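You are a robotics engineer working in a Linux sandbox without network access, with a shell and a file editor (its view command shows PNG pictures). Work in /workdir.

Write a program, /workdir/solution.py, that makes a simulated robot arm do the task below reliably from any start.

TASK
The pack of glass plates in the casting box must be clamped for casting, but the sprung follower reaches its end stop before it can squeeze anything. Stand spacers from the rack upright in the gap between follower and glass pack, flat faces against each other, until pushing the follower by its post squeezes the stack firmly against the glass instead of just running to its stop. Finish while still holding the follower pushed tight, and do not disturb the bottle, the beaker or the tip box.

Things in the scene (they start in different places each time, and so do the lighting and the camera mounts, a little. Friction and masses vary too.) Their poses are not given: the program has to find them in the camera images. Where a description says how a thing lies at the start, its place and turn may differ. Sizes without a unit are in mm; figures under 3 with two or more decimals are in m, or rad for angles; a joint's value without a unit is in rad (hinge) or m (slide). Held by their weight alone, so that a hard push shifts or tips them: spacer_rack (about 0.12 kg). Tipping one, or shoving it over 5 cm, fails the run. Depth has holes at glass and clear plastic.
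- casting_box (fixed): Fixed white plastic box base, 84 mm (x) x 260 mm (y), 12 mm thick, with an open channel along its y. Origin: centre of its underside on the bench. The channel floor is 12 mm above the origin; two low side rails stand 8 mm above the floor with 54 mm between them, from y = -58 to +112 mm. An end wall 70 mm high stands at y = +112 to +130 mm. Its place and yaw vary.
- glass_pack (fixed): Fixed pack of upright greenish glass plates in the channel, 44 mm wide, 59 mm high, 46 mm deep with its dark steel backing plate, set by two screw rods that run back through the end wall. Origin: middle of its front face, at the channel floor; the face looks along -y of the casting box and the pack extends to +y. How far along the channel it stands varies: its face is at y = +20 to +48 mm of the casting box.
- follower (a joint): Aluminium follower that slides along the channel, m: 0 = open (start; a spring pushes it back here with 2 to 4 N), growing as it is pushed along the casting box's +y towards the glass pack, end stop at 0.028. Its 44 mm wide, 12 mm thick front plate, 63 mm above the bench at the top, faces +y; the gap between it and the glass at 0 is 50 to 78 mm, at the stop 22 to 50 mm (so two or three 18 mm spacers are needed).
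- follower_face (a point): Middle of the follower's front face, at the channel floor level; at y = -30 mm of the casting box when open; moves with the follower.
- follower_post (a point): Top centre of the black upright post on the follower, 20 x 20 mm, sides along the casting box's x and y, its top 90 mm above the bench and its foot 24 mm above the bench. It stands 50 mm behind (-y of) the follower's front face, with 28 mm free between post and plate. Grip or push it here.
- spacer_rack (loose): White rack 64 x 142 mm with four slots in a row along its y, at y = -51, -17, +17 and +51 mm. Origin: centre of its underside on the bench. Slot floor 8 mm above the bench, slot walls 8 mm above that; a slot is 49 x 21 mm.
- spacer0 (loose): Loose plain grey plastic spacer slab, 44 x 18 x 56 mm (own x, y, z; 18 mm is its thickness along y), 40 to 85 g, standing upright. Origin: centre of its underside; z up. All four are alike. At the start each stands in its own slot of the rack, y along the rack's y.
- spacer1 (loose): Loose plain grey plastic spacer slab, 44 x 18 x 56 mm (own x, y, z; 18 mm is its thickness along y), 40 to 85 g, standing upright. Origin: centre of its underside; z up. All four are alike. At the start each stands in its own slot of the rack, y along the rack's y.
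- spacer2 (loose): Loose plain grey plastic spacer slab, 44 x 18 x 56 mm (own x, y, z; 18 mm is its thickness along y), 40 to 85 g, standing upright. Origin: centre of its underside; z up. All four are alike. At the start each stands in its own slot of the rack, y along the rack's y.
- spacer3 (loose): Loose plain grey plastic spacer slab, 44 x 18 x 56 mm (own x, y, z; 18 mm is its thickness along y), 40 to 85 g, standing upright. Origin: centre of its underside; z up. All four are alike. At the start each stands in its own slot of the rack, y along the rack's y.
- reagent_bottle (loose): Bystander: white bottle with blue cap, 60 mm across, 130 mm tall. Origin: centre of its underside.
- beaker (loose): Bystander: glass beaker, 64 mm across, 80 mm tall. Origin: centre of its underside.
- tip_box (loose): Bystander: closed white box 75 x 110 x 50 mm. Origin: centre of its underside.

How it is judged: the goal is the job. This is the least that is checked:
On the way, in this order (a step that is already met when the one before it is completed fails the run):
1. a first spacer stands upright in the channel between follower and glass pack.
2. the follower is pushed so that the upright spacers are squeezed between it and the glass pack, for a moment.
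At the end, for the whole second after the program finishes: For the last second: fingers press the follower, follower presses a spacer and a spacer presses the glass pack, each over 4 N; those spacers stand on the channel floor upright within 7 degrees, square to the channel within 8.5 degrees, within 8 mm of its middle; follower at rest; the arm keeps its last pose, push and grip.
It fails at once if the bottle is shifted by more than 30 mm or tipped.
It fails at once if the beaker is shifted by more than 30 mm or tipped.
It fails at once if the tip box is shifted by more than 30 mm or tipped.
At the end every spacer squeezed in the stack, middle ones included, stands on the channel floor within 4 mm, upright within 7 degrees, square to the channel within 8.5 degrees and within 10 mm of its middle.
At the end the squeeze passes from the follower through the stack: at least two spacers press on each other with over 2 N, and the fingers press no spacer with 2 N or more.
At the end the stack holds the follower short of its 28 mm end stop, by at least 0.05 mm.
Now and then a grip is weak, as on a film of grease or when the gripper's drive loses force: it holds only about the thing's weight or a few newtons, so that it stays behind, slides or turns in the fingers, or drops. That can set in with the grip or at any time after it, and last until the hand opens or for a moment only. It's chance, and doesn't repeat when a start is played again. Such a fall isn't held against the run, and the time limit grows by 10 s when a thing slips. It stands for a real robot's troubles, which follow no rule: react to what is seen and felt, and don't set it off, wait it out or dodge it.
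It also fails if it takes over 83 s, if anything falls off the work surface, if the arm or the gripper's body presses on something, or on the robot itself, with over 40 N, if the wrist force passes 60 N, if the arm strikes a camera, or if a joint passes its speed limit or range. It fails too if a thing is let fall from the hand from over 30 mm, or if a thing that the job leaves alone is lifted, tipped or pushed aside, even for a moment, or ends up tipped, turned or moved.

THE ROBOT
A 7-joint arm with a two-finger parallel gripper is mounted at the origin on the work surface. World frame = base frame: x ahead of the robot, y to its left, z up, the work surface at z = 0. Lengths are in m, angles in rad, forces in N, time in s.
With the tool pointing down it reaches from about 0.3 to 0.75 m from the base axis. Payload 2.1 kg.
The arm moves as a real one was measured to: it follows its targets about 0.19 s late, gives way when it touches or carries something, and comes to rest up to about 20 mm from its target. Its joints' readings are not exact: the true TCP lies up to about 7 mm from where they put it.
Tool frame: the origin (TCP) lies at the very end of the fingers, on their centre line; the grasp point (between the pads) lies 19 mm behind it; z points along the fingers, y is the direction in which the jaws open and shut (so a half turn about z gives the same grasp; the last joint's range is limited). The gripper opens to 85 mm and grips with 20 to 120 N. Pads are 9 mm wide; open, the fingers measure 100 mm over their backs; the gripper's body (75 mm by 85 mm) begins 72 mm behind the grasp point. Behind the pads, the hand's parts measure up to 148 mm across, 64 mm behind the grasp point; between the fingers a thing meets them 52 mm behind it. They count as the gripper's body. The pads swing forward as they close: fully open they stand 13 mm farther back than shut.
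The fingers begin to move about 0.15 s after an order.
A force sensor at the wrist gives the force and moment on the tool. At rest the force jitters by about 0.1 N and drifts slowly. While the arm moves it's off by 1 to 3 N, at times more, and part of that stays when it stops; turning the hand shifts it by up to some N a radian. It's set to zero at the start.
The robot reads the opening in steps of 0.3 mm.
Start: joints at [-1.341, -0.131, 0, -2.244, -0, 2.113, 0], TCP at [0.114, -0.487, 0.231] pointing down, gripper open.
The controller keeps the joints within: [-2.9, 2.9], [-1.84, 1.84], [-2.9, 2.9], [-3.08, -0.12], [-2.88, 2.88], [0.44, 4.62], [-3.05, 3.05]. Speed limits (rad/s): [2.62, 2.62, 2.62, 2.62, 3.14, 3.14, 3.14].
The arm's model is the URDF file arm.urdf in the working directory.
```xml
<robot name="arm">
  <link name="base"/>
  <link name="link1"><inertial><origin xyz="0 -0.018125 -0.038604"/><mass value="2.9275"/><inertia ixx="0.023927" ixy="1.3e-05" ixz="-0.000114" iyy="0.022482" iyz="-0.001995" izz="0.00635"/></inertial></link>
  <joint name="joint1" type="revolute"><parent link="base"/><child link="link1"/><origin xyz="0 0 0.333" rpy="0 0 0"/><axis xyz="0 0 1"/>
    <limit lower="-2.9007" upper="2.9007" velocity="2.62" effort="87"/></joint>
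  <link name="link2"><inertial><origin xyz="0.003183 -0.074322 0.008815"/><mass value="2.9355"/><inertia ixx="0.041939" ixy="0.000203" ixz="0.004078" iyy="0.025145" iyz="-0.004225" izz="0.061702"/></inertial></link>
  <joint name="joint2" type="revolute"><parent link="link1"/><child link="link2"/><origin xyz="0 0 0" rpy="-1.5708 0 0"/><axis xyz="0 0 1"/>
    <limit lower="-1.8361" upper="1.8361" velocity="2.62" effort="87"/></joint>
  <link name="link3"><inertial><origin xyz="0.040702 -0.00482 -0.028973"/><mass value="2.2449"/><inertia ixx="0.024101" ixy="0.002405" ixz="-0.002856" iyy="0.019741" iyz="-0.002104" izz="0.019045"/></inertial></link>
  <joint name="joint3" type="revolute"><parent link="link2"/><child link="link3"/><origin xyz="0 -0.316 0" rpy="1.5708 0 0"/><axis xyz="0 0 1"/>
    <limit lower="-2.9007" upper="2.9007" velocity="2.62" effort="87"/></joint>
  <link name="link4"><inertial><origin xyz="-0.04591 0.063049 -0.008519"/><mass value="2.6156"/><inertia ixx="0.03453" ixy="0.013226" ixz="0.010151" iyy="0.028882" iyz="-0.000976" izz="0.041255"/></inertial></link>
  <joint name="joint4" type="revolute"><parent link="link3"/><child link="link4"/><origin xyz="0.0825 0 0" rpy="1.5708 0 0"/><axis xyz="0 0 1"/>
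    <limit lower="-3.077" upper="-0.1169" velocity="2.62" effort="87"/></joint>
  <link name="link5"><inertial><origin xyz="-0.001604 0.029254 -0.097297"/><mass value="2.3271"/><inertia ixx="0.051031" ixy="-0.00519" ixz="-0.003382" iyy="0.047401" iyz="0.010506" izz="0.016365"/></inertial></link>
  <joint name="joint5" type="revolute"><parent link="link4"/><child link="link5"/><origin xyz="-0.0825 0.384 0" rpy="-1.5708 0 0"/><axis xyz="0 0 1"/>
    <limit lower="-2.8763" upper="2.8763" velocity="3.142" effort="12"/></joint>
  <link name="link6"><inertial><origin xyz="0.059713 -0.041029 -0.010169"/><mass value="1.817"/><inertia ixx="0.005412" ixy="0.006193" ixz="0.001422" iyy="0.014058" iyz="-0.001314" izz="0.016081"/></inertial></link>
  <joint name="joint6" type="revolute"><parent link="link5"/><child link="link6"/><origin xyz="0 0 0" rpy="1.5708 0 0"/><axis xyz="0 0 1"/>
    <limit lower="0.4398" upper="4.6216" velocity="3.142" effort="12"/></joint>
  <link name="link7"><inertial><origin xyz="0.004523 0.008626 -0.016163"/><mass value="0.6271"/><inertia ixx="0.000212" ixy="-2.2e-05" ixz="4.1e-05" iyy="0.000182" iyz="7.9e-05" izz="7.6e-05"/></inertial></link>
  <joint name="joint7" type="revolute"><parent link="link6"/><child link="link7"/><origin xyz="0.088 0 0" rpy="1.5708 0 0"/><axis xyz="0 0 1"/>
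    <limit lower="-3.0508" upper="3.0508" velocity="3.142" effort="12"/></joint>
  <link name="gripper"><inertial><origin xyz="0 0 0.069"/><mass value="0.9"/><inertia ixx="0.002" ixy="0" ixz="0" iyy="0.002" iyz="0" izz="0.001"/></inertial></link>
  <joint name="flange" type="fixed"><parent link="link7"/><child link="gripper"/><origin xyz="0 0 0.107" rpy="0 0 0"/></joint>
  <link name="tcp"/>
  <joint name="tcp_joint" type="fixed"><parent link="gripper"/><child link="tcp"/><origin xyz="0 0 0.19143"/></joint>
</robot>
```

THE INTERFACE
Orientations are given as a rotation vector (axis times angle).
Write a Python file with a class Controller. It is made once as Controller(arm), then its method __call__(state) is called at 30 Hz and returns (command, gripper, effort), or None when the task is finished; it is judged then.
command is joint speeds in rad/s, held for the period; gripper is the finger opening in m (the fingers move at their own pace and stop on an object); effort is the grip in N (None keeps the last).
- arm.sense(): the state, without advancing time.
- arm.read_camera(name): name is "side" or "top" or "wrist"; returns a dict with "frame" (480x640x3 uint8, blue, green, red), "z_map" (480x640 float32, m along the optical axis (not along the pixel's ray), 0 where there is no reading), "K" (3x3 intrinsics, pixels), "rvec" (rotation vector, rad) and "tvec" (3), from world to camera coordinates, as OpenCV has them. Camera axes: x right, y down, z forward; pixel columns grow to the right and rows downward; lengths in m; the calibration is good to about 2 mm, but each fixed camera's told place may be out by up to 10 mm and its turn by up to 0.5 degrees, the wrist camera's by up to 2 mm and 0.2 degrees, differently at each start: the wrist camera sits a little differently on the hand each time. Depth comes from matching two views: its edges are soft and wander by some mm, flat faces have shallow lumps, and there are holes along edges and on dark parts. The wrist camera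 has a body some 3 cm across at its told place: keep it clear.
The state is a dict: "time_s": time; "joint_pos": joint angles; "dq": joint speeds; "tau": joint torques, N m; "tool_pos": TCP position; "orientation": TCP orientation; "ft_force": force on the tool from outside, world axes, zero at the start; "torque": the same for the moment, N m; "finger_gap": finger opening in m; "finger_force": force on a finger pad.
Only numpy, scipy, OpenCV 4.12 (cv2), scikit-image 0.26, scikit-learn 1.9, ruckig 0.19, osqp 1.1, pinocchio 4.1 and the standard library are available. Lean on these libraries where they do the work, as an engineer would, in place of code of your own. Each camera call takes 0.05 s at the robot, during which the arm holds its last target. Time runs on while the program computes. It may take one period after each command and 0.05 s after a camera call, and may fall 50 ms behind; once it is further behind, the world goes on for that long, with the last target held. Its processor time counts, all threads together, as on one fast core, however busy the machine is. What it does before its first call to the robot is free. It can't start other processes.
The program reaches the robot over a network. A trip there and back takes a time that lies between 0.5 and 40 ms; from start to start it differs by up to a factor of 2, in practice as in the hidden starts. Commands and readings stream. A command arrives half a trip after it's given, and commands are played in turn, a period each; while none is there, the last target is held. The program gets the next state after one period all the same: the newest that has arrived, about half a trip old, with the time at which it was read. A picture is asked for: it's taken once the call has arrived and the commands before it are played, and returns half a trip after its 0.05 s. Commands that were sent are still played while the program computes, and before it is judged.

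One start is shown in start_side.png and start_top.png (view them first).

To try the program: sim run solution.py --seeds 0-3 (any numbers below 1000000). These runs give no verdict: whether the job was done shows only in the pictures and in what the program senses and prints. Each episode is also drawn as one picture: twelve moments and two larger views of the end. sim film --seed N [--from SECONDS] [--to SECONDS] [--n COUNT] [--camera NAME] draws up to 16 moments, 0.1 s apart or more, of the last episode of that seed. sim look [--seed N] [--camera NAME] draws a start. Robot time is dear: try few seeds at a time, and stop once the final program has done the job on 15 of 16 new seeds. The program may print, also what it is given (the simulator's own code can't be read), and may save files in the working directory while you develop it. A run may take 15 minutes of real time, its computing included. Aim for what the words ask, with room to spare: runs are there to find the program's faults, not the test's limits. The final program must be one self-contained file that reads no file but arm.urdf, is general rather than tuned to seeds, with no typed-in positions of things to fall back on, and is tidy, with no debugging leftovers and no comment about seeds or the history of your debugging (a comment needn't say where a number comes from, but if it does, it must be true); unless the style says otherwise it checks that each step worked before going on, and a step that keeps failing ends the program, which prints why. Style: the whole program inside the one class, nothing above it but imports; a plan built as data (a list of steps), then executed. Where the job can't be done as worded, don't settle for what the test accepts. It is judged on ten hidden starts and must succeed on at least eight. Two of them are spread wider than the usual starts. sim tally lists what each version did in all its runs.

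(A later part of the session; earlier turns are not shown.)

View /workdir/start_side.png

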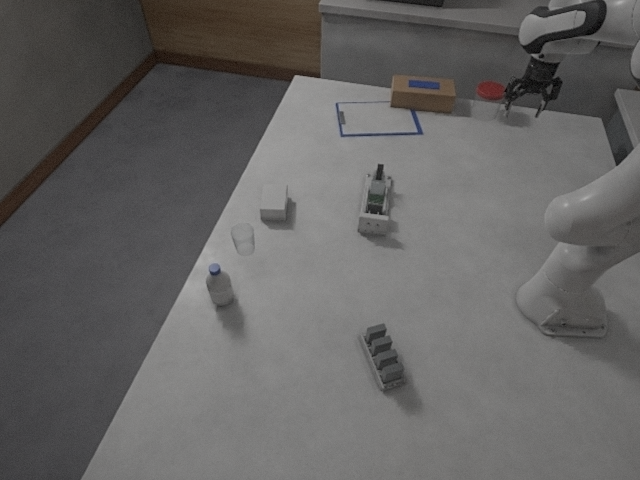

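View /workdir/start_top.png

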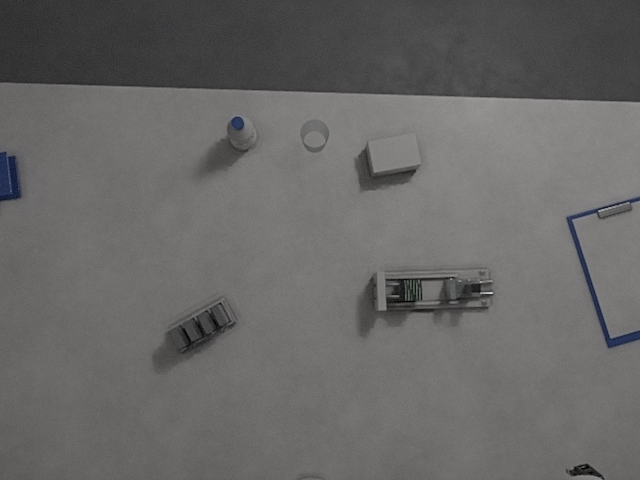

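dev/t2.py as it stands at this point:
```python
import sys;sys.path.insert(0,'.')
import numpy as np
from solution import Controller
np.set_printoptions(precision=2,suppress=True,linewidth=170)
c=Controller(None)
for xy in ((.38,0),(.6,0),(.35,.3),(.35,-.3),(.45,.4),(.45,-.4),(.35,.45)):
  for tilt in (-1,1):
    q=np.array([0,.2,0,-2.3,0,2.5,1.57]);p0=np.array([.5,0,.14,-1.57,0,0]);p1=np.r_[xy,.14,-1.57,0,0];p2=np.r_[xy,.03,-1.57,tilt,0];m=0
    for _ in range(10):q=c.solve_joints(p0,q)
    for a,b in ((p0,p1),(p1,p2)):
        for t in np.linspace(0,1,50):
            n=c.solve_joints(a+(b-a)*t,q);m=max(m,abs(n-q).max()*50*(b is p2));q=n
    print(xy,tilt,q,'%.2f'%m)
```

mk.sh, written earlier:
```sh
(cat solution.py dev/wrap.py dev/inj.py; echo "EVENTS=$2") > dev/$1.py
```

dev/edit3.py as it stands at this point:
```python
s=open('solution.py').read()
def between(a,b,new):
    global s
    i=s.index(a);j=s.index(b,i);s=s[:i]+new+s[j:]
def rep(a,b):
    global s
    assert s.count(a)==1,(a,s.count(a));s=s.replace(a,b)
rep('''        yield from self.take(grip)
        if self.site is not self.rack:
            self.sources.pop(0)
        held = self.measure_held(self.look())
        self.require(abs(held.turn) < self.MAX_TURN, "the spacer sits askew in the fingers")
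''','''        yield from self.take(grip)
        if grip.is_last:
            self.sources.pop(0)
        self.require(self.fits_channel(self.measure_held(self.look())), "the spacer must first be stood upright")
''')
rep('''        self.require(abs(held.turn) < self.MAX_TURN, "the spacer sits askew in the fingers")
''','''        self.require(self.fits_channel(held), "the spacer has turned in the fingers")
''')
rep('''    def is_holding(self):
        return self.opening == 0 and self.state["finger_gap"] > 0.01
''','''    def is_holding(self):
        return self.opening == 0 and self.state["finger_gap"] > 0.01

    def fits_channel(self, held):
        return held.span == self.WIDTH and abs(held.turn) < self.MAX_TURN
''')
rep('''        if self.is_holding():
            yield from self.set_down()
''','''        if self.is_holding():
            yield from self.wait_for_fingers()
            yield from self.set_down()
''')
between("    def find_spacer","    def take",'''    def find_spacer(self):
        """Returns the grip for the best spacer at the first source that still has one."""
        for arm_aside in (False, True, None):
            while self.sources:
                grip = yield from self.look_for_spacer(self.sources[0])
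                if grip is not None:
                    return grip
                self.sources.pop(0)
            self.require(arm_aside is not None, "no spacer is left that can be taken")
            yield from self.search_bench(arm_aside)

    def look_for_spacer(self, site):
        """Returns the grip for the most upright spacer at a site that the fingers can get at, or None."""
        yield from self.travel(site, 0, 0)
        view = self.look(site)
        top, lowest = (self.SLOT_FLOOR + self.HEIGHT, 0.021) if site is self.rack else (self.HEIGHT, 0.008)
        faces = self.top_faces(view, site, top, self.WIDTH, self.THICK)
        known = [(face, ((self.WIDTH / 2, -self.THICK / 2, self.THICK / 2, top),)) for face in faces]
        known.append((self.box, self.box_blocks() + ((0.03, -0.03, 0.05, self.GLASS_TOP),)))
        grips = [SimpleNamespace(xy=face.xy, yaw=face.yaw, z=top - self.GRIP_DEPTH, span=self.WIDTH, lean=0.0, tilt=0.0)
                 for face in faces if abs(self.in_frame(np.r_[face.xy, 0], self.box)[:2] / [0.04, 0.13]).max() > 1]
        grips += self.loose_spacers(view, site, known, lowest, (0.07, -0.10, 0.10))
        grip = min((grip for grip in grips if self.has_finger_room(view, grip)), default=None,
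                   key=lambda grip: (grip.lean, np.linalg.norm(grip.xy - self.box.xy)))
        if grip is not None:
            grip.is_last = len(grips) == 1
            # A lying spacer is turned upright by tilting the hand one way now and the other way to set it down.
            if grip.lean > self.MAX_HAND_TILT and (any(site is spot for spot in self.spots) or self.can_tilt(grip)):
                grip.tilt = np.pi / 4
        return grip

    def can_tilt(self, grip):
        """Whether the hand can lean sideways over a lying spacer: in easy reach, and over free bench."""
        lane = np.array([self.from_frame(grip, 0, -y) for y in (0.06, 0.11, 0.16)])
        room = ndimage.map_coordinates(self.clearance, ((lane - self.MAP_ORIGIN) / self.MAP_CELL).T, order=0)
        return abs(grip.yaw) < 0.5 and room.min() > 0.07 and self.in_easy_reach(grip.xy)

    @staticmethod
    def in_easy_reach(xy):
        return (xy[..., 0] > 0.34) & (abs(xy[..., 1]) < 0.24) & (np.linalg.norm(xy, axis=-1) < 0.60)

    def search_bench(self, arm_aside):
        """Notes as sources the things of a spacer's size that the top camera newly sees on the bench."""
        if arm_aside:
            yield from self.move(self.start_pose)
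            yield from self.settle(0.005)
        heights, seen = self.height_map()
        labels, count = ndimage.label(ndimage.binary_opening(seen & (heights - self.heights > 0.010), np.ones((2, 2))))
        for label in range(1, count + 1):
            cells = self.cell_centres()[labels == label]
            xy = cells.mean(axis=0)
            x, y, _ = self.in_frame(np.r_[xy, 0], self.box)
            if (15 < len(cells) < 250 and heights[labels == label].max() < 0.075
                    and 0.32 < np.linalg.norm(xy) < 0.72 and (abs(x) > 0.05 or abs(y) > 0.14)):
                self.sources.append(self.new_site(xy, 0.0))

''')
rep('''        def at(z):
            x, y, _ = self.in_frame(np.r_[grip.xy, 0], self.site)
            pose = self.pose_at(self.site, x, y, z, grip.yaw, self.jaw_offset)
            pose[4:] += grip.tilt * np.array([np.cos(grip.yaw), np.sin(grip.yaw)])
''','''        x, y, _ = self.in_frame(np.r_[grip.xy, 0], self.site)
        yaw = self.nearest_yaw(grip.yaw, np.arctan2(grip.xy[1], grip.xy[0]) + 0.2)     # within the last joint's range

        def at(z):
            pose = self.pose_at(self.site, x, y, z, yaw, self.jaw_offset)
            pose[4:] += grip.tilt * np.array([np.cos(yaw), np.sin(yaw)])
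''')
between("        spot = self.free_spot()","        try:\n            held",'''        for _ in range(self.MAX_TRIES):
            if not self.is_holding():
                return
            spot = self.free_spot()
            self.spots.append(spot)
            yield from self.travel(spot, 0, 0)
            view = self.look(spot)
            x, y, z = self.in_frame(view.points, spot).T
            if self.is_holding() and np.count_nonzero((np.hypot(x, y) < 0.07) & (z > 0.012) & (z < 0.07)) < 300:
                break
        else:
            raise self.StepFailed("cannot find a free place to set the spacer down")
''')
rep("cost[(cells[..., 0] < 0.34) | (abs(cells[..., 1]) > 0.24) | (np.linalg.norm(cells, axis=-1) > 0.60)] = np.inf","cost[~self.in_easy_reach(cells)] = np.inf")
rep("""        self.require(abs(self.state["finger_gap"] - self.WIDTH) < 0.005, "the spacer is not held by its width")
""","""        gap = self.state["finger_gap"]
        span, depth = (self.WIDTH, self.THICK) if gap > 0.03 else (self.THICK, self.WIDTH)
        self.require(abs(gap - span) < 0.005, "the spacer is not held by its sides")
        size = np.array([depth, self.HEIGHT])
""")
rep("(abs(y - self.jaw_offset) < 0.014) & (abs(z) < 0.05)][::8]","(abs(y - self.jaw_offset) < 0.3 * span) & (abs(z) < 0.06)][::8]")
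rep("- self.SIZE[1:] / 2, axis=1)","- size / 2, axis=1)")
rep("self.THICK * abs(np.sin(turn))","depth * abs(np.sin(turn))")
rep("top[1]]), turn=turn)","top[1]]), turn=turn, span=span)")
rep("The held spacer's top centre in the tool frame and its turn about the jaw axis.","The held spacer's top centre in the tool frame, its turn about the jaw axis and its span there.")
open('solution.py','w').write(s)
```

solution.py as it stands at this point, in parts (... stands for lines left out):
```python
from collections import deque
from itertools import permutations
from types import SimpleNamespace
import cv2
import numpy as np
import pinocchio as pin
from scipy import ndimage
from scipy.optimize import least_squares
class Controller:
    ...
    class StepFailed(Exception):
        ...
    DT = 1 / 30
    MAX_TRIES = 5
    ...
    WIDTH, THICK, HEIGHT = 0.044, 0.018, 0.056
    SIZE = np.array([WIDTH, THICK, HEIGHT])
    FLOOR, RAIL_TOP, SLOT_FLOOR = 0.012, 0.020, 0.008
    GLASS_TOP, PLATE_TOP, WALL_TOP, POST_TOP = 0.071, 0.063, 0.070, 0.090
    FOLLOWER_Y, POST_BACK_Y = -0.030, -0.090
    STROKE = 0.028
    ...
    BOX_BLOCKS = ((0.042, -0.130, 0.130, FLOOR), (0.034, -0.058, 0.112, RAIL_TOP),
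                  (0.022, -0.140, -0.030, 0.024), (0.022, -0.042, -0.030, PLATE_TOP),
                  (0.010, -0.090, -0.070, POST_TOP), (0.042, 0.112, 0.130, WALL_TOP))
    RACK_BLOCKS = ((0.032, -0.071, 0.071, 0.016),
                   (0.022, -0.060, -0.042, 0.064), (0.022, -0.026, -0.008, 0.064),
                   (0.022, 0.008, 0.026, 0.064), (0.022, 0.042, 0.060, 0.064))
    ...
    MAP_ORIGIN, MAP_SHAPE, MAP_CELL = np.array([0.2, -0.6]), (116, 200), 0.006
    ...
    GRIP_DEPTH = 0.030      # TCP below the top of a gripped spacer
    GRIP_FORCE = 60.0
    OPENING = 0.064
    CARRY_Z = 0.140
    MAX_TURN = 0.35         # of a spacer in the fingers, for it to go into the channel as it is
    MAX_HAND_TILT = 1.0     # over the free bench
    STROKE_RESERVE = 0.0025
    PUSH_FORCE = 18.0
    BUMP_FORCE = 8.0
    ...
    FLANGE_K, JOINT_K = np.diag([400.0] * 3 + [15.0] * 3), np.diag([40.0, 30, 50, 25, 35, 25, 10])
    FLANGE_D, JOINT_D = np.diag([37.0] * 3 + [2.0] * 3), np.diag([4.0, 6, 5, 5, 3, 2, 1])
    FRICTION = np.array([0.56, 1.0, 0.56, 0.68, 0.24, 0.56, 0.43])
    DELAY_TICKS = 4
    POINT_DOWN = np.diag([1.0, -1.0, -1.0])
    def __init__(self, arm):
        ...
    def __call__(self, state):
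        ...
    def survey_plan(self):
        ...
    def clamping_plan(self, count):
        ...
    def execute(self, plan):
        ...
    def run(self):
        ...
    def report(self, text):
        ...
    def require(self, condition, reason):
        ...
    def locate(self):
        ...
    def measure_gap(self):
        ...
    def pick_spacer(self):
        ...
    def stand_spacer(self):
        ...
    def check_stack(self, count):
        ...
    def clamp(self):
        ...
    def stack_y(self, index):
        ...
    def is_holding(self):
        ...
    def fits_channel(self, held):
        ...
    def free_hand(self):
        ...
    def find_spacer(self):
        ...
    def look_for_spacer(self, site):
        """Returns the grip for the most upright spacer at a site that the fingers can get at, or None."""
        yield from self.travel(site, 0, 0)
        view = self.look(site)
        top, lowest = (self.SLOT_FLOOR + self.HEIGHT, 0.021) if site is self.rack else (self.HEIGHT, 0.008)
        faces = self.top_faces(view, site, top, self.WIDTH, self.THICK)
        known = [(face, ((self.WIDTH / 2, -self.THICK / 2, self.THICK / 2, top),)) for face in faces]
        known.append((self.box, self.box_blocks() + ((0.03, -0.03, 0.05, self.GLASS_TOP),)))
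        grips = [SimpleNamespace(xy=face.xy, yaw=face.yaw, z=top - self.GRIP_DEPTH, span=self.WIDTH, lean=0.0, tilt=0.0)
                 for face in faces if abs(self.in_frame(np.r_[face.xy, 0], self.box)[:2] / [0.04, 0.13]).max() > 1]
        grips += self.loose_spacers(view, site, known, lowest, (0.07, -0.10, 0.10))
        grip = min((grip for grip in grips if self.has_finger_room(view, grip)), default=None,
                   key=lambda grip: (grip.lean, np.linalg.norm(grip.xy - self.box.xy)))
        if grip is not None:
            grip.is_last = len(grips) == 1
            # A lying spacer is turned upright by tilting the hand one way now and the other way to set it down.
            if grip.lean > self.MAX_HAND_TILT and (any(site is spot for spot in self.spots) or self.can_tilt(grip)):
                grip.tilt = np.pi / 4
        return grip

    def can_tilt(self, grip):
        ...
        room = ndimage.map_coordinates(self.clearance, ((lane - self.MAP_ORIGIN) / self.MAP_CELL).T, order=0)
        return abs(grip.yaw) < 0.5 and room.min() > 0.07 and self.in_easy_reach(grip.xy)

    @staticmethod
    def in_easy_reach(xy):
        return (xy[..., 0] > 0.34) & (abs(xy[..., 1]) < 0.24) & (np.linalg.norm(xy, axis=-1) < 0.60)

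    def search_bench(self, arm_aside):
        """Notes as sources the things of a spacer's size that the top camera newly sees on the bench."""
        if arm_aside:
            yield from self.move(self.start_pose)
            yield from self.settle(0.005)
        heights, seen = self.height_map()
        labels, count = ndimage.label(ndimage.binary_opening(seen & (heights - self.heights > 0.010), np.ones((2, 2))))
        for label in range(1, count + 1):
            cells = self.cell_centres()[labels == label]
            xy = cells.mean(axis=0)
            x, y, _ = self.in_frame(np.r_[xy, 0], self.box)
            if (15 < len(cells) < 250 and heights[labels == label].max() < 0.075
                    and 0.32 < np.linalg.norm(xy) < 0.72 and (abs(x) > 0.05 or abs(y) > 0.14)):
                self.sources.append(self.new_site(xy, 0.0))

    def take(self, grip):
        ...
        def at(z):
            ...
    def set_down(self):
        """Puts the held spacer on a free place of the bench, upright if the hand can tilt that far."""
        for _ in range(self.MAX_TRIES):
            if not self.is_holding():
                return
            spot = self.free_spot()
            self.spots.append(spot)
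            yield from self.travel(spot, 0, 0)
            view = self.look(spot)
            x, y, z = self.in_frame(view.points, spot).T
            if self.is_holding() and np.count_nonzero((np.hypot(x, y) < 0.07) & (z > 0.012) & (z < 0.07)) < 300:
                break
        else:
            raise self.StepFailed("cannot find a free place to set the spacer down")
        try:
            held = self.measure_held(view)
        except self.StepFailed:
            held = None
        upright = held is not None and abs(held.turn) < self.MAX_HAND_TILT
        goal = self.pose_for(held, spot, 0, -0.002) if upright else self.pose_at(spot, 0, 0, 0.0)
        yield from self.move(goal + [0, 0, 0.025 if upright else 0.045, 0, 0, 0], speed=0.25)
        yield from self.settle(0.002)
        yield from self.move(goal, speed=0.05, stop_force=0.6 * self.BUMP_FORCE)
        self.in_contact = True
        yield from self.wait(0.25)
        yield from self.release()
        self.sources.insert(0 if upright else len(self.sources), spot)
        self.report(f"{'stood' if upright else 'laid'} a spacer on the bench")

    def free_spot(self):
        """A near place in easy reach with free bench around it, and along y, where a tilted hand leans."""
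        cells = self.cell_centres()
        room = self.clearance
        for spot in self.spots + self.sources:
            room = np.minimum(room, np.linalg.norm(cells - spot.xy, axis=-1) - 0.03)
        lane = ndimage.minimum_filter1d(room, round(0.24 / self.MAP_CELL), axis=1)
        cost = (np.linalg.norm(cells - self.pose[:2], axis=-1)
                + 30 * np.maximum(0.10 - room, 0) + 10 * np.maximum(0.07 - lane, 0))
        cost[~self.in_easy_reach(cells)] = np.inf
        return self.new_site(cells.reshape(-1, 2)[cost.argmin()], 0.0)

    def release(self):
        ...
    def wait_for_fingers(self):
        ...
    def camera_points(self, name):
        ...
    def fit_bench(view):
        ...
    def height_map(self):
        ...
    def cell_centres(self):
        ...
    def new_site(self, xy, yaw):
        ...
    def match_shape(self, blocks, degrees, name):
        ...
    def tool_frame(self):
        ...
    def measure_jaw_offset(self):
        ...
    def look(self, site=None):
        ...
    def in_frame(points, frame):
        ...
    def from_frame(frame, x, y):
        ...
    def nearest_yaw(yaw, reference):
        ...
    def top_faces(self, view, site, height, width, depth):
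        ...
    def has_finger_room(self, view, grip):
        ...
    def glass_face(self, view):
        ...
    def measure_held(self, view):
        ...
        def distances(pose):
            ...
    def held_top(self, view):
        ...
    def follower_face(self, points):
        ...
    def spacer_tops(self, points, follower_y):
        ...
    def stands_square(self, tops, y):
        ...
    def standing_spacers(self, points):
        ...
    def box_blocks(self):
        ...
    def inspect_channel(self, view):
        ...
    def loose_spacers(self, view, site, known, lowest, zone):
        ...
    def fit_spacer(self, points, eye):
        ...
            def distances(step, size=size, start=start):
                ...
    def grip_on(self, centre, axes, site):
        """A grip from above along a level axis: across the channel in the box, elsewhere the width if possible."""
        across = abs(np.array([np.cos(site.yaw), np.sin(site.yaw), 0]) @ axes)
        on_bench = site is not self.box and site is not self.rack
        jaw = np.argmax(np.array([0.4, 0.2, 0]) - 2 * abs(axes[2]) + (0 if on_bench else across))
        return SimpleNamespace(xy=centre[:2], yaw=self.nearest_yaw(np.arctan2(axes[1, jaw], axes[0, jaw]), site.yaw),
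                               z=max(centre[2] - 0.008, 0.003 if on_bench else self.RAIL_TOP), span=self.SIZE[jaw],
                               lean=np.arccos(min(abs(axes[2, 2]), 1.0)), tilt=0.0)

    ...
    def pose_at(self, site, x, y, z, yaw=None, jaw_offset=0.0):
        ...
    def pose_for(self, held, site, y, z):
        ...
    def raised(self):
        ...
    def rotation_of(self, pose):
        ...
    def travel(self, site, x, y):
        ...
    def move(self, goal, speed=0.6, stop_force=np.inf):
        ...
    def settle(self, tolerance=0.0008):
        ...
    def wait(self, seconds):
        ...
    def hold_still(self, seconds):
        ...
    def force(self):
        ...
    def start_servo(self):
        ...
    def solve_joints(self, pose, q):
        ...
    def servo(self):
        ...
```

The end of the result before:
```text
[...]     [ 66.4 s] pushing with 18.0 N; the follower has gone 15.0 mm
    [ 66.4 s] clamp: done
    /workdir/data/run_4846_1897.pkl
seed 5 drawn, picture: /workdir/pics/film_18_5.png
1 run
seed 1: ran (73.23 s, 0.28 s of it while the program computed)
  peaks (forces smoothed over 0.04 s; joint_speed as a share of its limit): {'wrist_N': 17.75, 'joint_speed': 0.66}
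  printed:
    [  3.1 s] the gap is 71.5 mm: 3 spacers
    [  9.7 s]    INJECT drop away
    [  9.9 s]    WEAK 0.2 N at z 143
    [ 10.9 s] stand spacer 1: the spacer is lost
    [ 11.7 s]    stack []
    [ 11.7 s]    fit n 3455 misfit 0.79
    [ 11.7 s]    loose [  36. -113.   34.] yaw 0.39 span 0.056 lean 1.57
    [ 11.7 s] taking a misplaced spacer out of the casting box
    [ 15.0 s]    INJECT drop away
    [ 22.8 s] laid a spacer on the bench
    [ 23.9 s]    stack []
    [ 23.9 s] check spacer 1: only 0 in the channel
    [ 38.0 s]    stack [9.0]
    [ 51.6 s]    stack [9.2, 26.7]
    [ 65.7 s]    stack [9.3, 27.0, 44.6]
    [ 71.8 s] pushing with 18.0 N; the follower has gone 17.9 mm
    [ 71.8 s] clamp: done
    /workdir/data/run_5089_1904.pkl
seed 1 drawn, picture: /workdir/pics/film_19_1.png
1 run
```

```bash
cd /workdir; sh dev/mk.sh ia "[(2,'near',.035)]"; sim run dev/ic.py --seeds 0; sim run dev/ia.py --seeds 4-5
```

View /workdir/pics/film_17_4.png

```text
seed 0: stopped at 83.00 s: out of time (83.0 s, 0.33 s of it while the program computed)
  peaks (forces smoothed over 0.04 s; joint_speed as a share of its limit): {'wrist_N': 14.58, 'joint_speed': 0.55}
  printed:
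    [  2.2 s] the gap is 73.3 mm: 3 spacers
    [  9.1 s]    INJECT drop away
    [  9.3 s]    WEAK 23.5 N at z 143
    [ 10.8 s] stand spacer 1: the spacer is lost
    [ 11.8 s]    stack []
    [ 11.8 s] check spacer 1: only 0 in the channel
    [ 19.0 s]    INJECT drop away
    [ 19.2 s]    WEAK 23.4 N at z 143
    [ 20.5 s] stand spacer 1: the spacer is lost
    [ 21.5 s]    stack []
    [ 21.5 s] check spacer 1: only 0 in the channel
    [ 36.4 s]    stack [8.8]
    [ 51.5 s]    stack [9.0, 26.5]
    [ 53.2 s]    fit n 3638 misfit 0.66
    [ 53.2 s]    loose [83. 74. 22.] yaw 1.02 span 0.018 lean 1.57
    [ 53.2 s]    fit n 4650 misfit 0.60
    [ 53.2 s]    loose [ 1. -8.  9.] yaw 0.27 span 0.044 lean 1.57
    [ 58.4 s]    held [25.4 -1.1 -8.8] turn -1.57
    [ 58.4 s] pick spacer 3: the spacer must first be stood upright
    [ 60.6 s]    held [-30.5  -1.1  -8. ] turn 1.57
    [ 64.9 s] laid a spacer on the bench
    [ 66.0 s]    fit n 4672 misfit 0.64
    [ 66.0 s]    loose [ 1. -9.  9.] yaw 0.26 span 0.044 lean 1.57
    [ 69.5 s]    WEAK 10.1 N at z 7
    [ 71.5 s] pick spacer 3: the grip does not hold
    [ 72.4 s]    fit n 4646 misfit 0.58
    [ 72.4 s]    loose [-1. -9.  9.] yaw 0.25 span 0.044 lean 1.57
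    [ 77.0 s]    held [27.4 -1.1 -5.7] turn -1.57
    [ 77.0 s] pick spacer 3: the spacer must first be stood upright
    [ 78.8 s]    held [27.5 -1.1 -5.1] turn -1.57
    /workdir/data/run_5658_3145.pkl
seed 0 drawn, picture: /workdir/pics/film_20_0.png
1 run
seed 4: ran (58.04 s, 0.18 s of it while the program computed)
  peaks (forces smoothed over 0.04 s; joint_speed as a share of its limit): {'wrist_N': 18.1, 'joint_speed': 0.59}
  printed:
    [  2.1 s] the gap is 75.4 mm: 3 spacers
    [ 16.3 s]    stack [8.4]
    [ 24.3 s]    INJECT drop near
    [ 24.5 s]    WEAK 0.1 N at z 141
    [ 24.8 s] stand spacer 2: the spacer is not held by its sides
    [ 25.9 s]    stack [8.9, 50.9]
    [ 25.9 s]    fit n 3311 misfit 0.64
    [ 25.9 s]    loose [-4. -5. 40.] yaw -0.06 span 0.044 lean 0.06
    [ 25.9 s] taking a misplaced spacer out of the casting box
    [ 30.8 s]    held [ -1.2  -0.6 -34.7] turn 0.00
    [ 36.4 s]    stack [9.4, 27.4]
    [ 50.3 s]    stack [9.3, 26.9, 44.6]
    [ 56.6 s] pushing with 18.0 N; the follower has gone 22.4 mm
    [ 56.6 s] clamp: done
    /workdir/data/run_4880_2672.pkl
seed 5: ran (46.53 s, 0.38 s of it while the program computed)
  peaks (forces smoothed over 0.04 s; joint_speed as a share of its limit): {'wrist_N': 17.98, 'joint_speed': 0.67}
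  printed:
    [  3.2 s] the gap is 68.4 mm: 3 spacers
    [ 16.7 s]    stack [8.9]
    [ 24.1 s]    INJECT drop near
    [ 24.2 s]    WEAK 0.1 N at z 141
    [ 24.5 s] stand spacer 2: the spacer is not held by its sides
    [ 25.6 s]    stack [8.9, 29.9]
    [ 39.0 s]    stack [9.2, 26.9, 44.6]
    [ 45.0 s] pushing with 17.9 N; the follower has gone 15.0 mm
    [ 45.0 s] clamp: done
    /workdir/data/run_4845_1898.pkl
seed 4 drawn, picture: /workdir/pics/film_22_4.png
seed 5 drawn, picture: /workdir/pics/film_22_5.png
2 run
```

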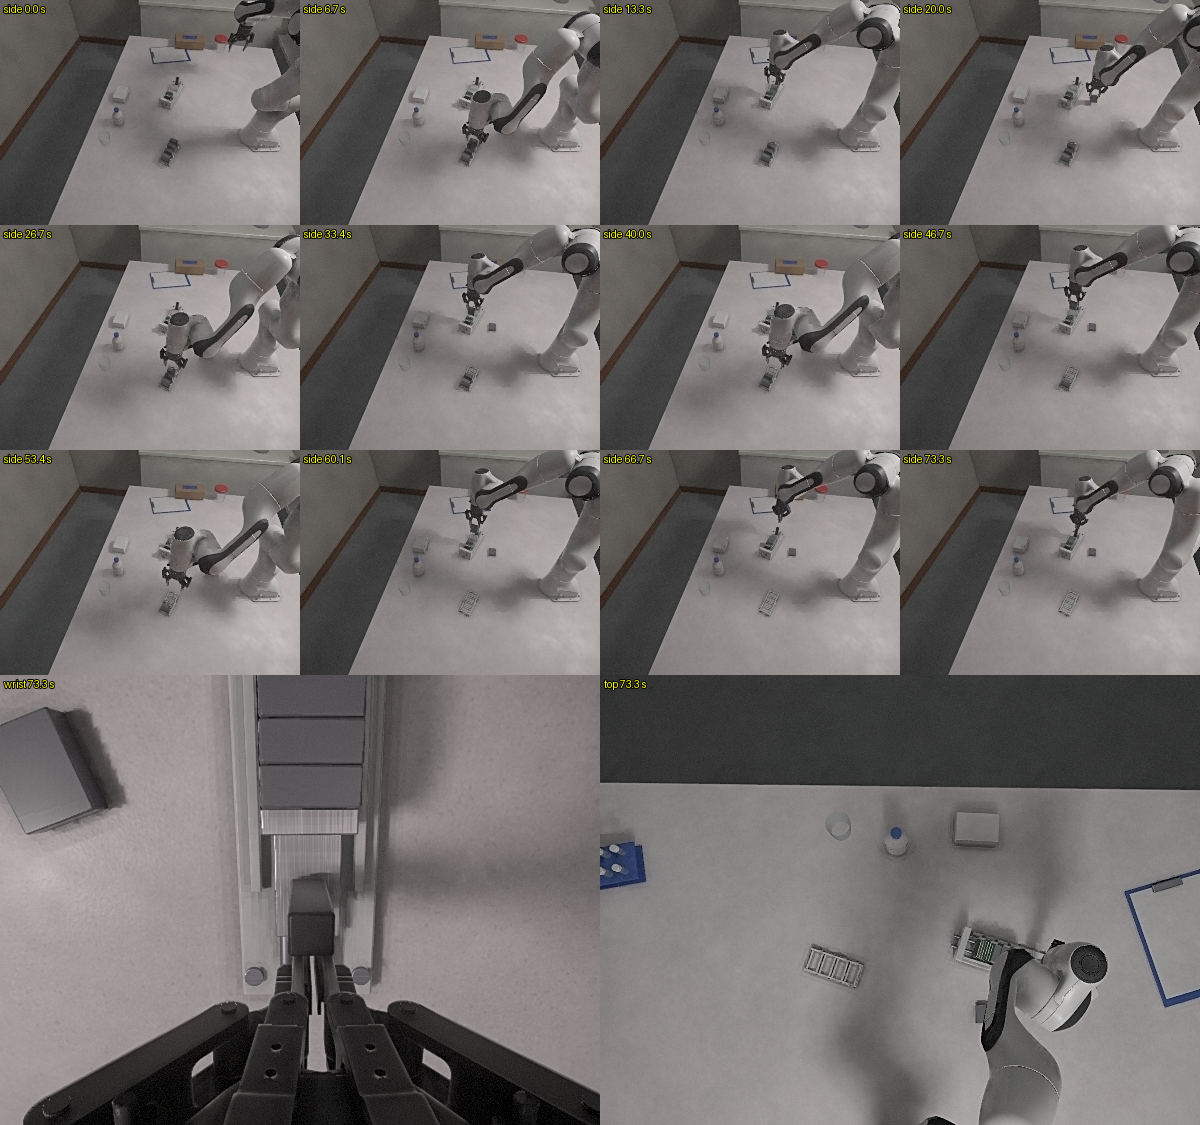

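```bash
cd /workdir; cat > dev/edit4.py <<'E'
s=open('solution.py').read()
def between(a,b,new):
    global s
    i=s.index(a);j=s.index(b,i);s=s[:i]+new+s[j:]
def rep(a,b):
    global s
    assert s.count(a)==1,(a,s.count(a));s=s.replace(a,b)
between("        grip = min((grip for grip in grips if self.has","    def search_bench",'''        for grip in grips:
            grip.is_last = len(grips) == 1
            # A lying spacer is turned upright by tilting the hand one way now and the other way to set it down.
            if grip.lean > self.MAX_HAND_TILT and (any(site is spot for spot in self.spots) or self.can_tilt(grip)):
                grip.tilt = np.pi / 4
        return min((grip for grip in grips if self.has_finger_room(view, grip)), default=None,
                   key=lambda grip: (round(grip.lean - grip.tilt, 1), np.linalg.norm(grip.xy - self.box.xy)))

    def can_tilt(self, grip):
        """Whether the hand can lean over a lying spacer: sideways, within reach and over free bench."""
        lane = np.array([self.from_frame(grip, 0, -y) for y in (0.0, 0.07, 0.14, 0.21)])
        room = ndimage.map_coordinates(self.clearance, ((lane - self.MAP_ORIGIN) / self.MAP_CELL).T, order=0)
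        reach = np.linalg.norm(lane, axis=1)
        sideways = abs(grip.yaw - np.arctan2(grip.xy[1], grip.xy[0])) < 0.6
        return sideways and room[1:3].min() > 0.07 and room[3] > 0.04 and 0.36 < reach.min() and reach.max() < 0.68

''')
rep("""        cost[~self.in_easy_reach(cells)] = np.inf
""","""        cost[(cells[..., 0] < 0.34) | (abs(cells[..., 1]) > 0.24) | (np.linalg.norm(cells, axis=-1) > 0.60)] = np.inf
""")
rep("""        self.sources.insert(0 if upright else len(self.sources), spot)
""","""        rack_first = not upright and any(site is self.rack for site in self.sources[:1])
        self.sources.insert(int(rack_first), spot)
""")
rep("""        on_bench = site is not self.box and site is not self.rack
""","""        on_bench = site is not self.box and (site is not self.rack or abs(self.in_frame(centre, site)[0]) > 0.08)
""")
open('solution.py','w').write(s)
E
python3 dev/edit4.py
cat > dev/t2.py <<'E'
import sys;sys.path.insert(0,'.')
import numpy as np
from types import SimpleNamespace as N
from solution import Controller
np.set_printoptions(precision=2,suppress=True,linewidth=170)
c=Controller(None);c.clearance=np.ones(c.MAP_SHAPE);r=np.random.default_rng(0);Q=[];M=[]
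while len(Q)<200:
    g=N(xy=r.uniform([.3,-.45],[.7,.45]),yaw=r.uniform(-1.3,1.3))
    if not c.can_tilt(g):continue
    q=np.array([0,.2,0,-2.3,0,2.5,1.57]);p0=np.array([.5,0,.14,-1.57,0,0]);p1=np.r_[g.xy,.14,-1.57,0,0];p2=np.r_[g.xy,.02,g.yaw-1.57,.785*np.cos(g.yaw),.785*np.sin(g.yaw)];m=0
    for _ in range(10):q=c.solve_joints(p0,q)
    for a,b in ((p0,p1),(p1,p2)):
        for t in np.linspace(0,1,50):
            n=c.solve_joints(a+(b-a)*t,q);m=max(m,abs(n-q).max()*50*(b is p2));q=n
    Q.append(q);M.append(m)
print(np.min(Q,0),np.max(Q,0),np.percentile(M,[50,90,100]))
E
python3 dev/t2.py
sh dev/mk.sh ic "[(1,'away',.07)]"; cat >> dev/ic.py <<'E'
_B3=Controller
class Controller(_B3):
    def clamping_plan(s,n): return super().clamping_plan(1)[:3]
    def check_stack(s,n):
        s.sources=[x for x in s.sources if x is not s.rack]
        yield from super().check_stack(n)
E
sim run dev/ic.py --seeds 0,4 || sim run dev/ic.py --seeds 0
```

```text
[-1.17  0.17  0.   -2.67  0.5   1.73  0.36] [ 0.63  0.79  0.   -1.59  1.49  2.41  0.88] [1.51 2.06 2.28]
seed 0: ran (53.25 s, 0.2 s of it while the program computed)
  peaks (forces smoothed over 0.04 s; joint_speed as a share of its limit): {'wrist_N': 5.64, 'joint_speed': 0.57}
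  printed:
    [  2.2 s] the gap is 73.3 mm: 3 spacers
    [  9.1 s]    INJECT drop away
    [  9.3 s]    WEAK 23.4 N at z 143
    [ 10.7 s] stand spacer 1: the spacer is lost
    [ 11.7 s]    stack []
    [ 11.7 s] check spacer 1: only 0 in the channel
    [ 13.5 s]    fit n 4745 misfit 0.61
    [ 13.5 s]    loose [  3. -10.   9.] yaw 1.32 span 0.044 lean 1.57
    [ 19.3 s]    held [27.5 -1.1 -5.8] turn -1.57
    [ 19.3 s] pick spacer 1: the spacer must first be stood upright
    [ 22.0 s]    held [27.7 -1.1 -5.4] turn -1.57
    [ 26.7 s] laid a spacer on the bench
    [ 26.9 s]    fit n 4730 misfit 0.65
    [ 26.9 s]    loose [2. 0. 9.] yaw -0.01 span 0.044 lean 1.57
    [ 32.1 s]    held [ 20.   -1.1 -21.7] turn -0.78
    [ 32.1 s] pick spacer 1: the spacer must first be stood upright
    [ 34.5 s]    held [ 20.1  -1.1 -21.4] turn -0.77
    [ 38.8 s] stood a spacer on the bench
    [ 51.8 s]    stack [8.8]
    /workdir/data/run_5658_3145.pkl
seed 4: ran (50.28 s, 0.59 s of it while the program computed)
  peaks (forces smoothed over 0.04 s; joint_speed as a share of its limit): {'wrist_N': 8.95, 'joint_speed': 0.69}
  printed:
    [  2.2 s] the gap is 75.3 mm: 3 spacers
    [  9.5 s]    INJECT drop away
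    [  9.7 s]    WEAK 0.0 N at z 143
    [ 10.7 s] stand spacer 1: the spacer is lost
    [ 11.6 s]    stack []
    [ 11.6 s] check spacer 1: only 0 in the channel
    [ 13.2 s]    fit n 4589 misfit 0.62
    [ 13.2 s]    loose [14. -5.  9.] yaw 0.26 span 0.044 lean 1.57
    [ 18.0 s]    held [-28.8  -0.6  -4.8] turn 1.57
    [ 18.0 s] pick spacer 1: the spacer must first be stood upright
    [ 19.8 s]    held [27.2 -0.6 -4.7] turn -1.57
    [ 24.8 s] laid a spacer on the bench
    [ 25.2 s]    fit n 4823 misfit 0.62
    [ 25.2 s]    loose [2. 0. 9.] yaw -0.01 span 0.044 lean 1.57
    [ 30.5 s]    held [ 18.4  -0.6 -21.7] turn -0.78
    [ 30.5 s] pick spacer 1: the spacer must first be stood upright
    [ 32.5 s]    held [ 18.4  -0.6 -21.2] turn -0.78
    [ 36.5 s] stood a spacer on the bench
    [ 37.7 s]    fit n 16341 misfit 4.97
    [ 48.8 s]    stack [9.8]
    /workdir/data/run_4883_2671.pkl
seed 0 drawn, picture: /workdir/pics/film_24_0.png
seed 4 drawn, picture: /workdir/pics/film_24_4.png
2 run
```

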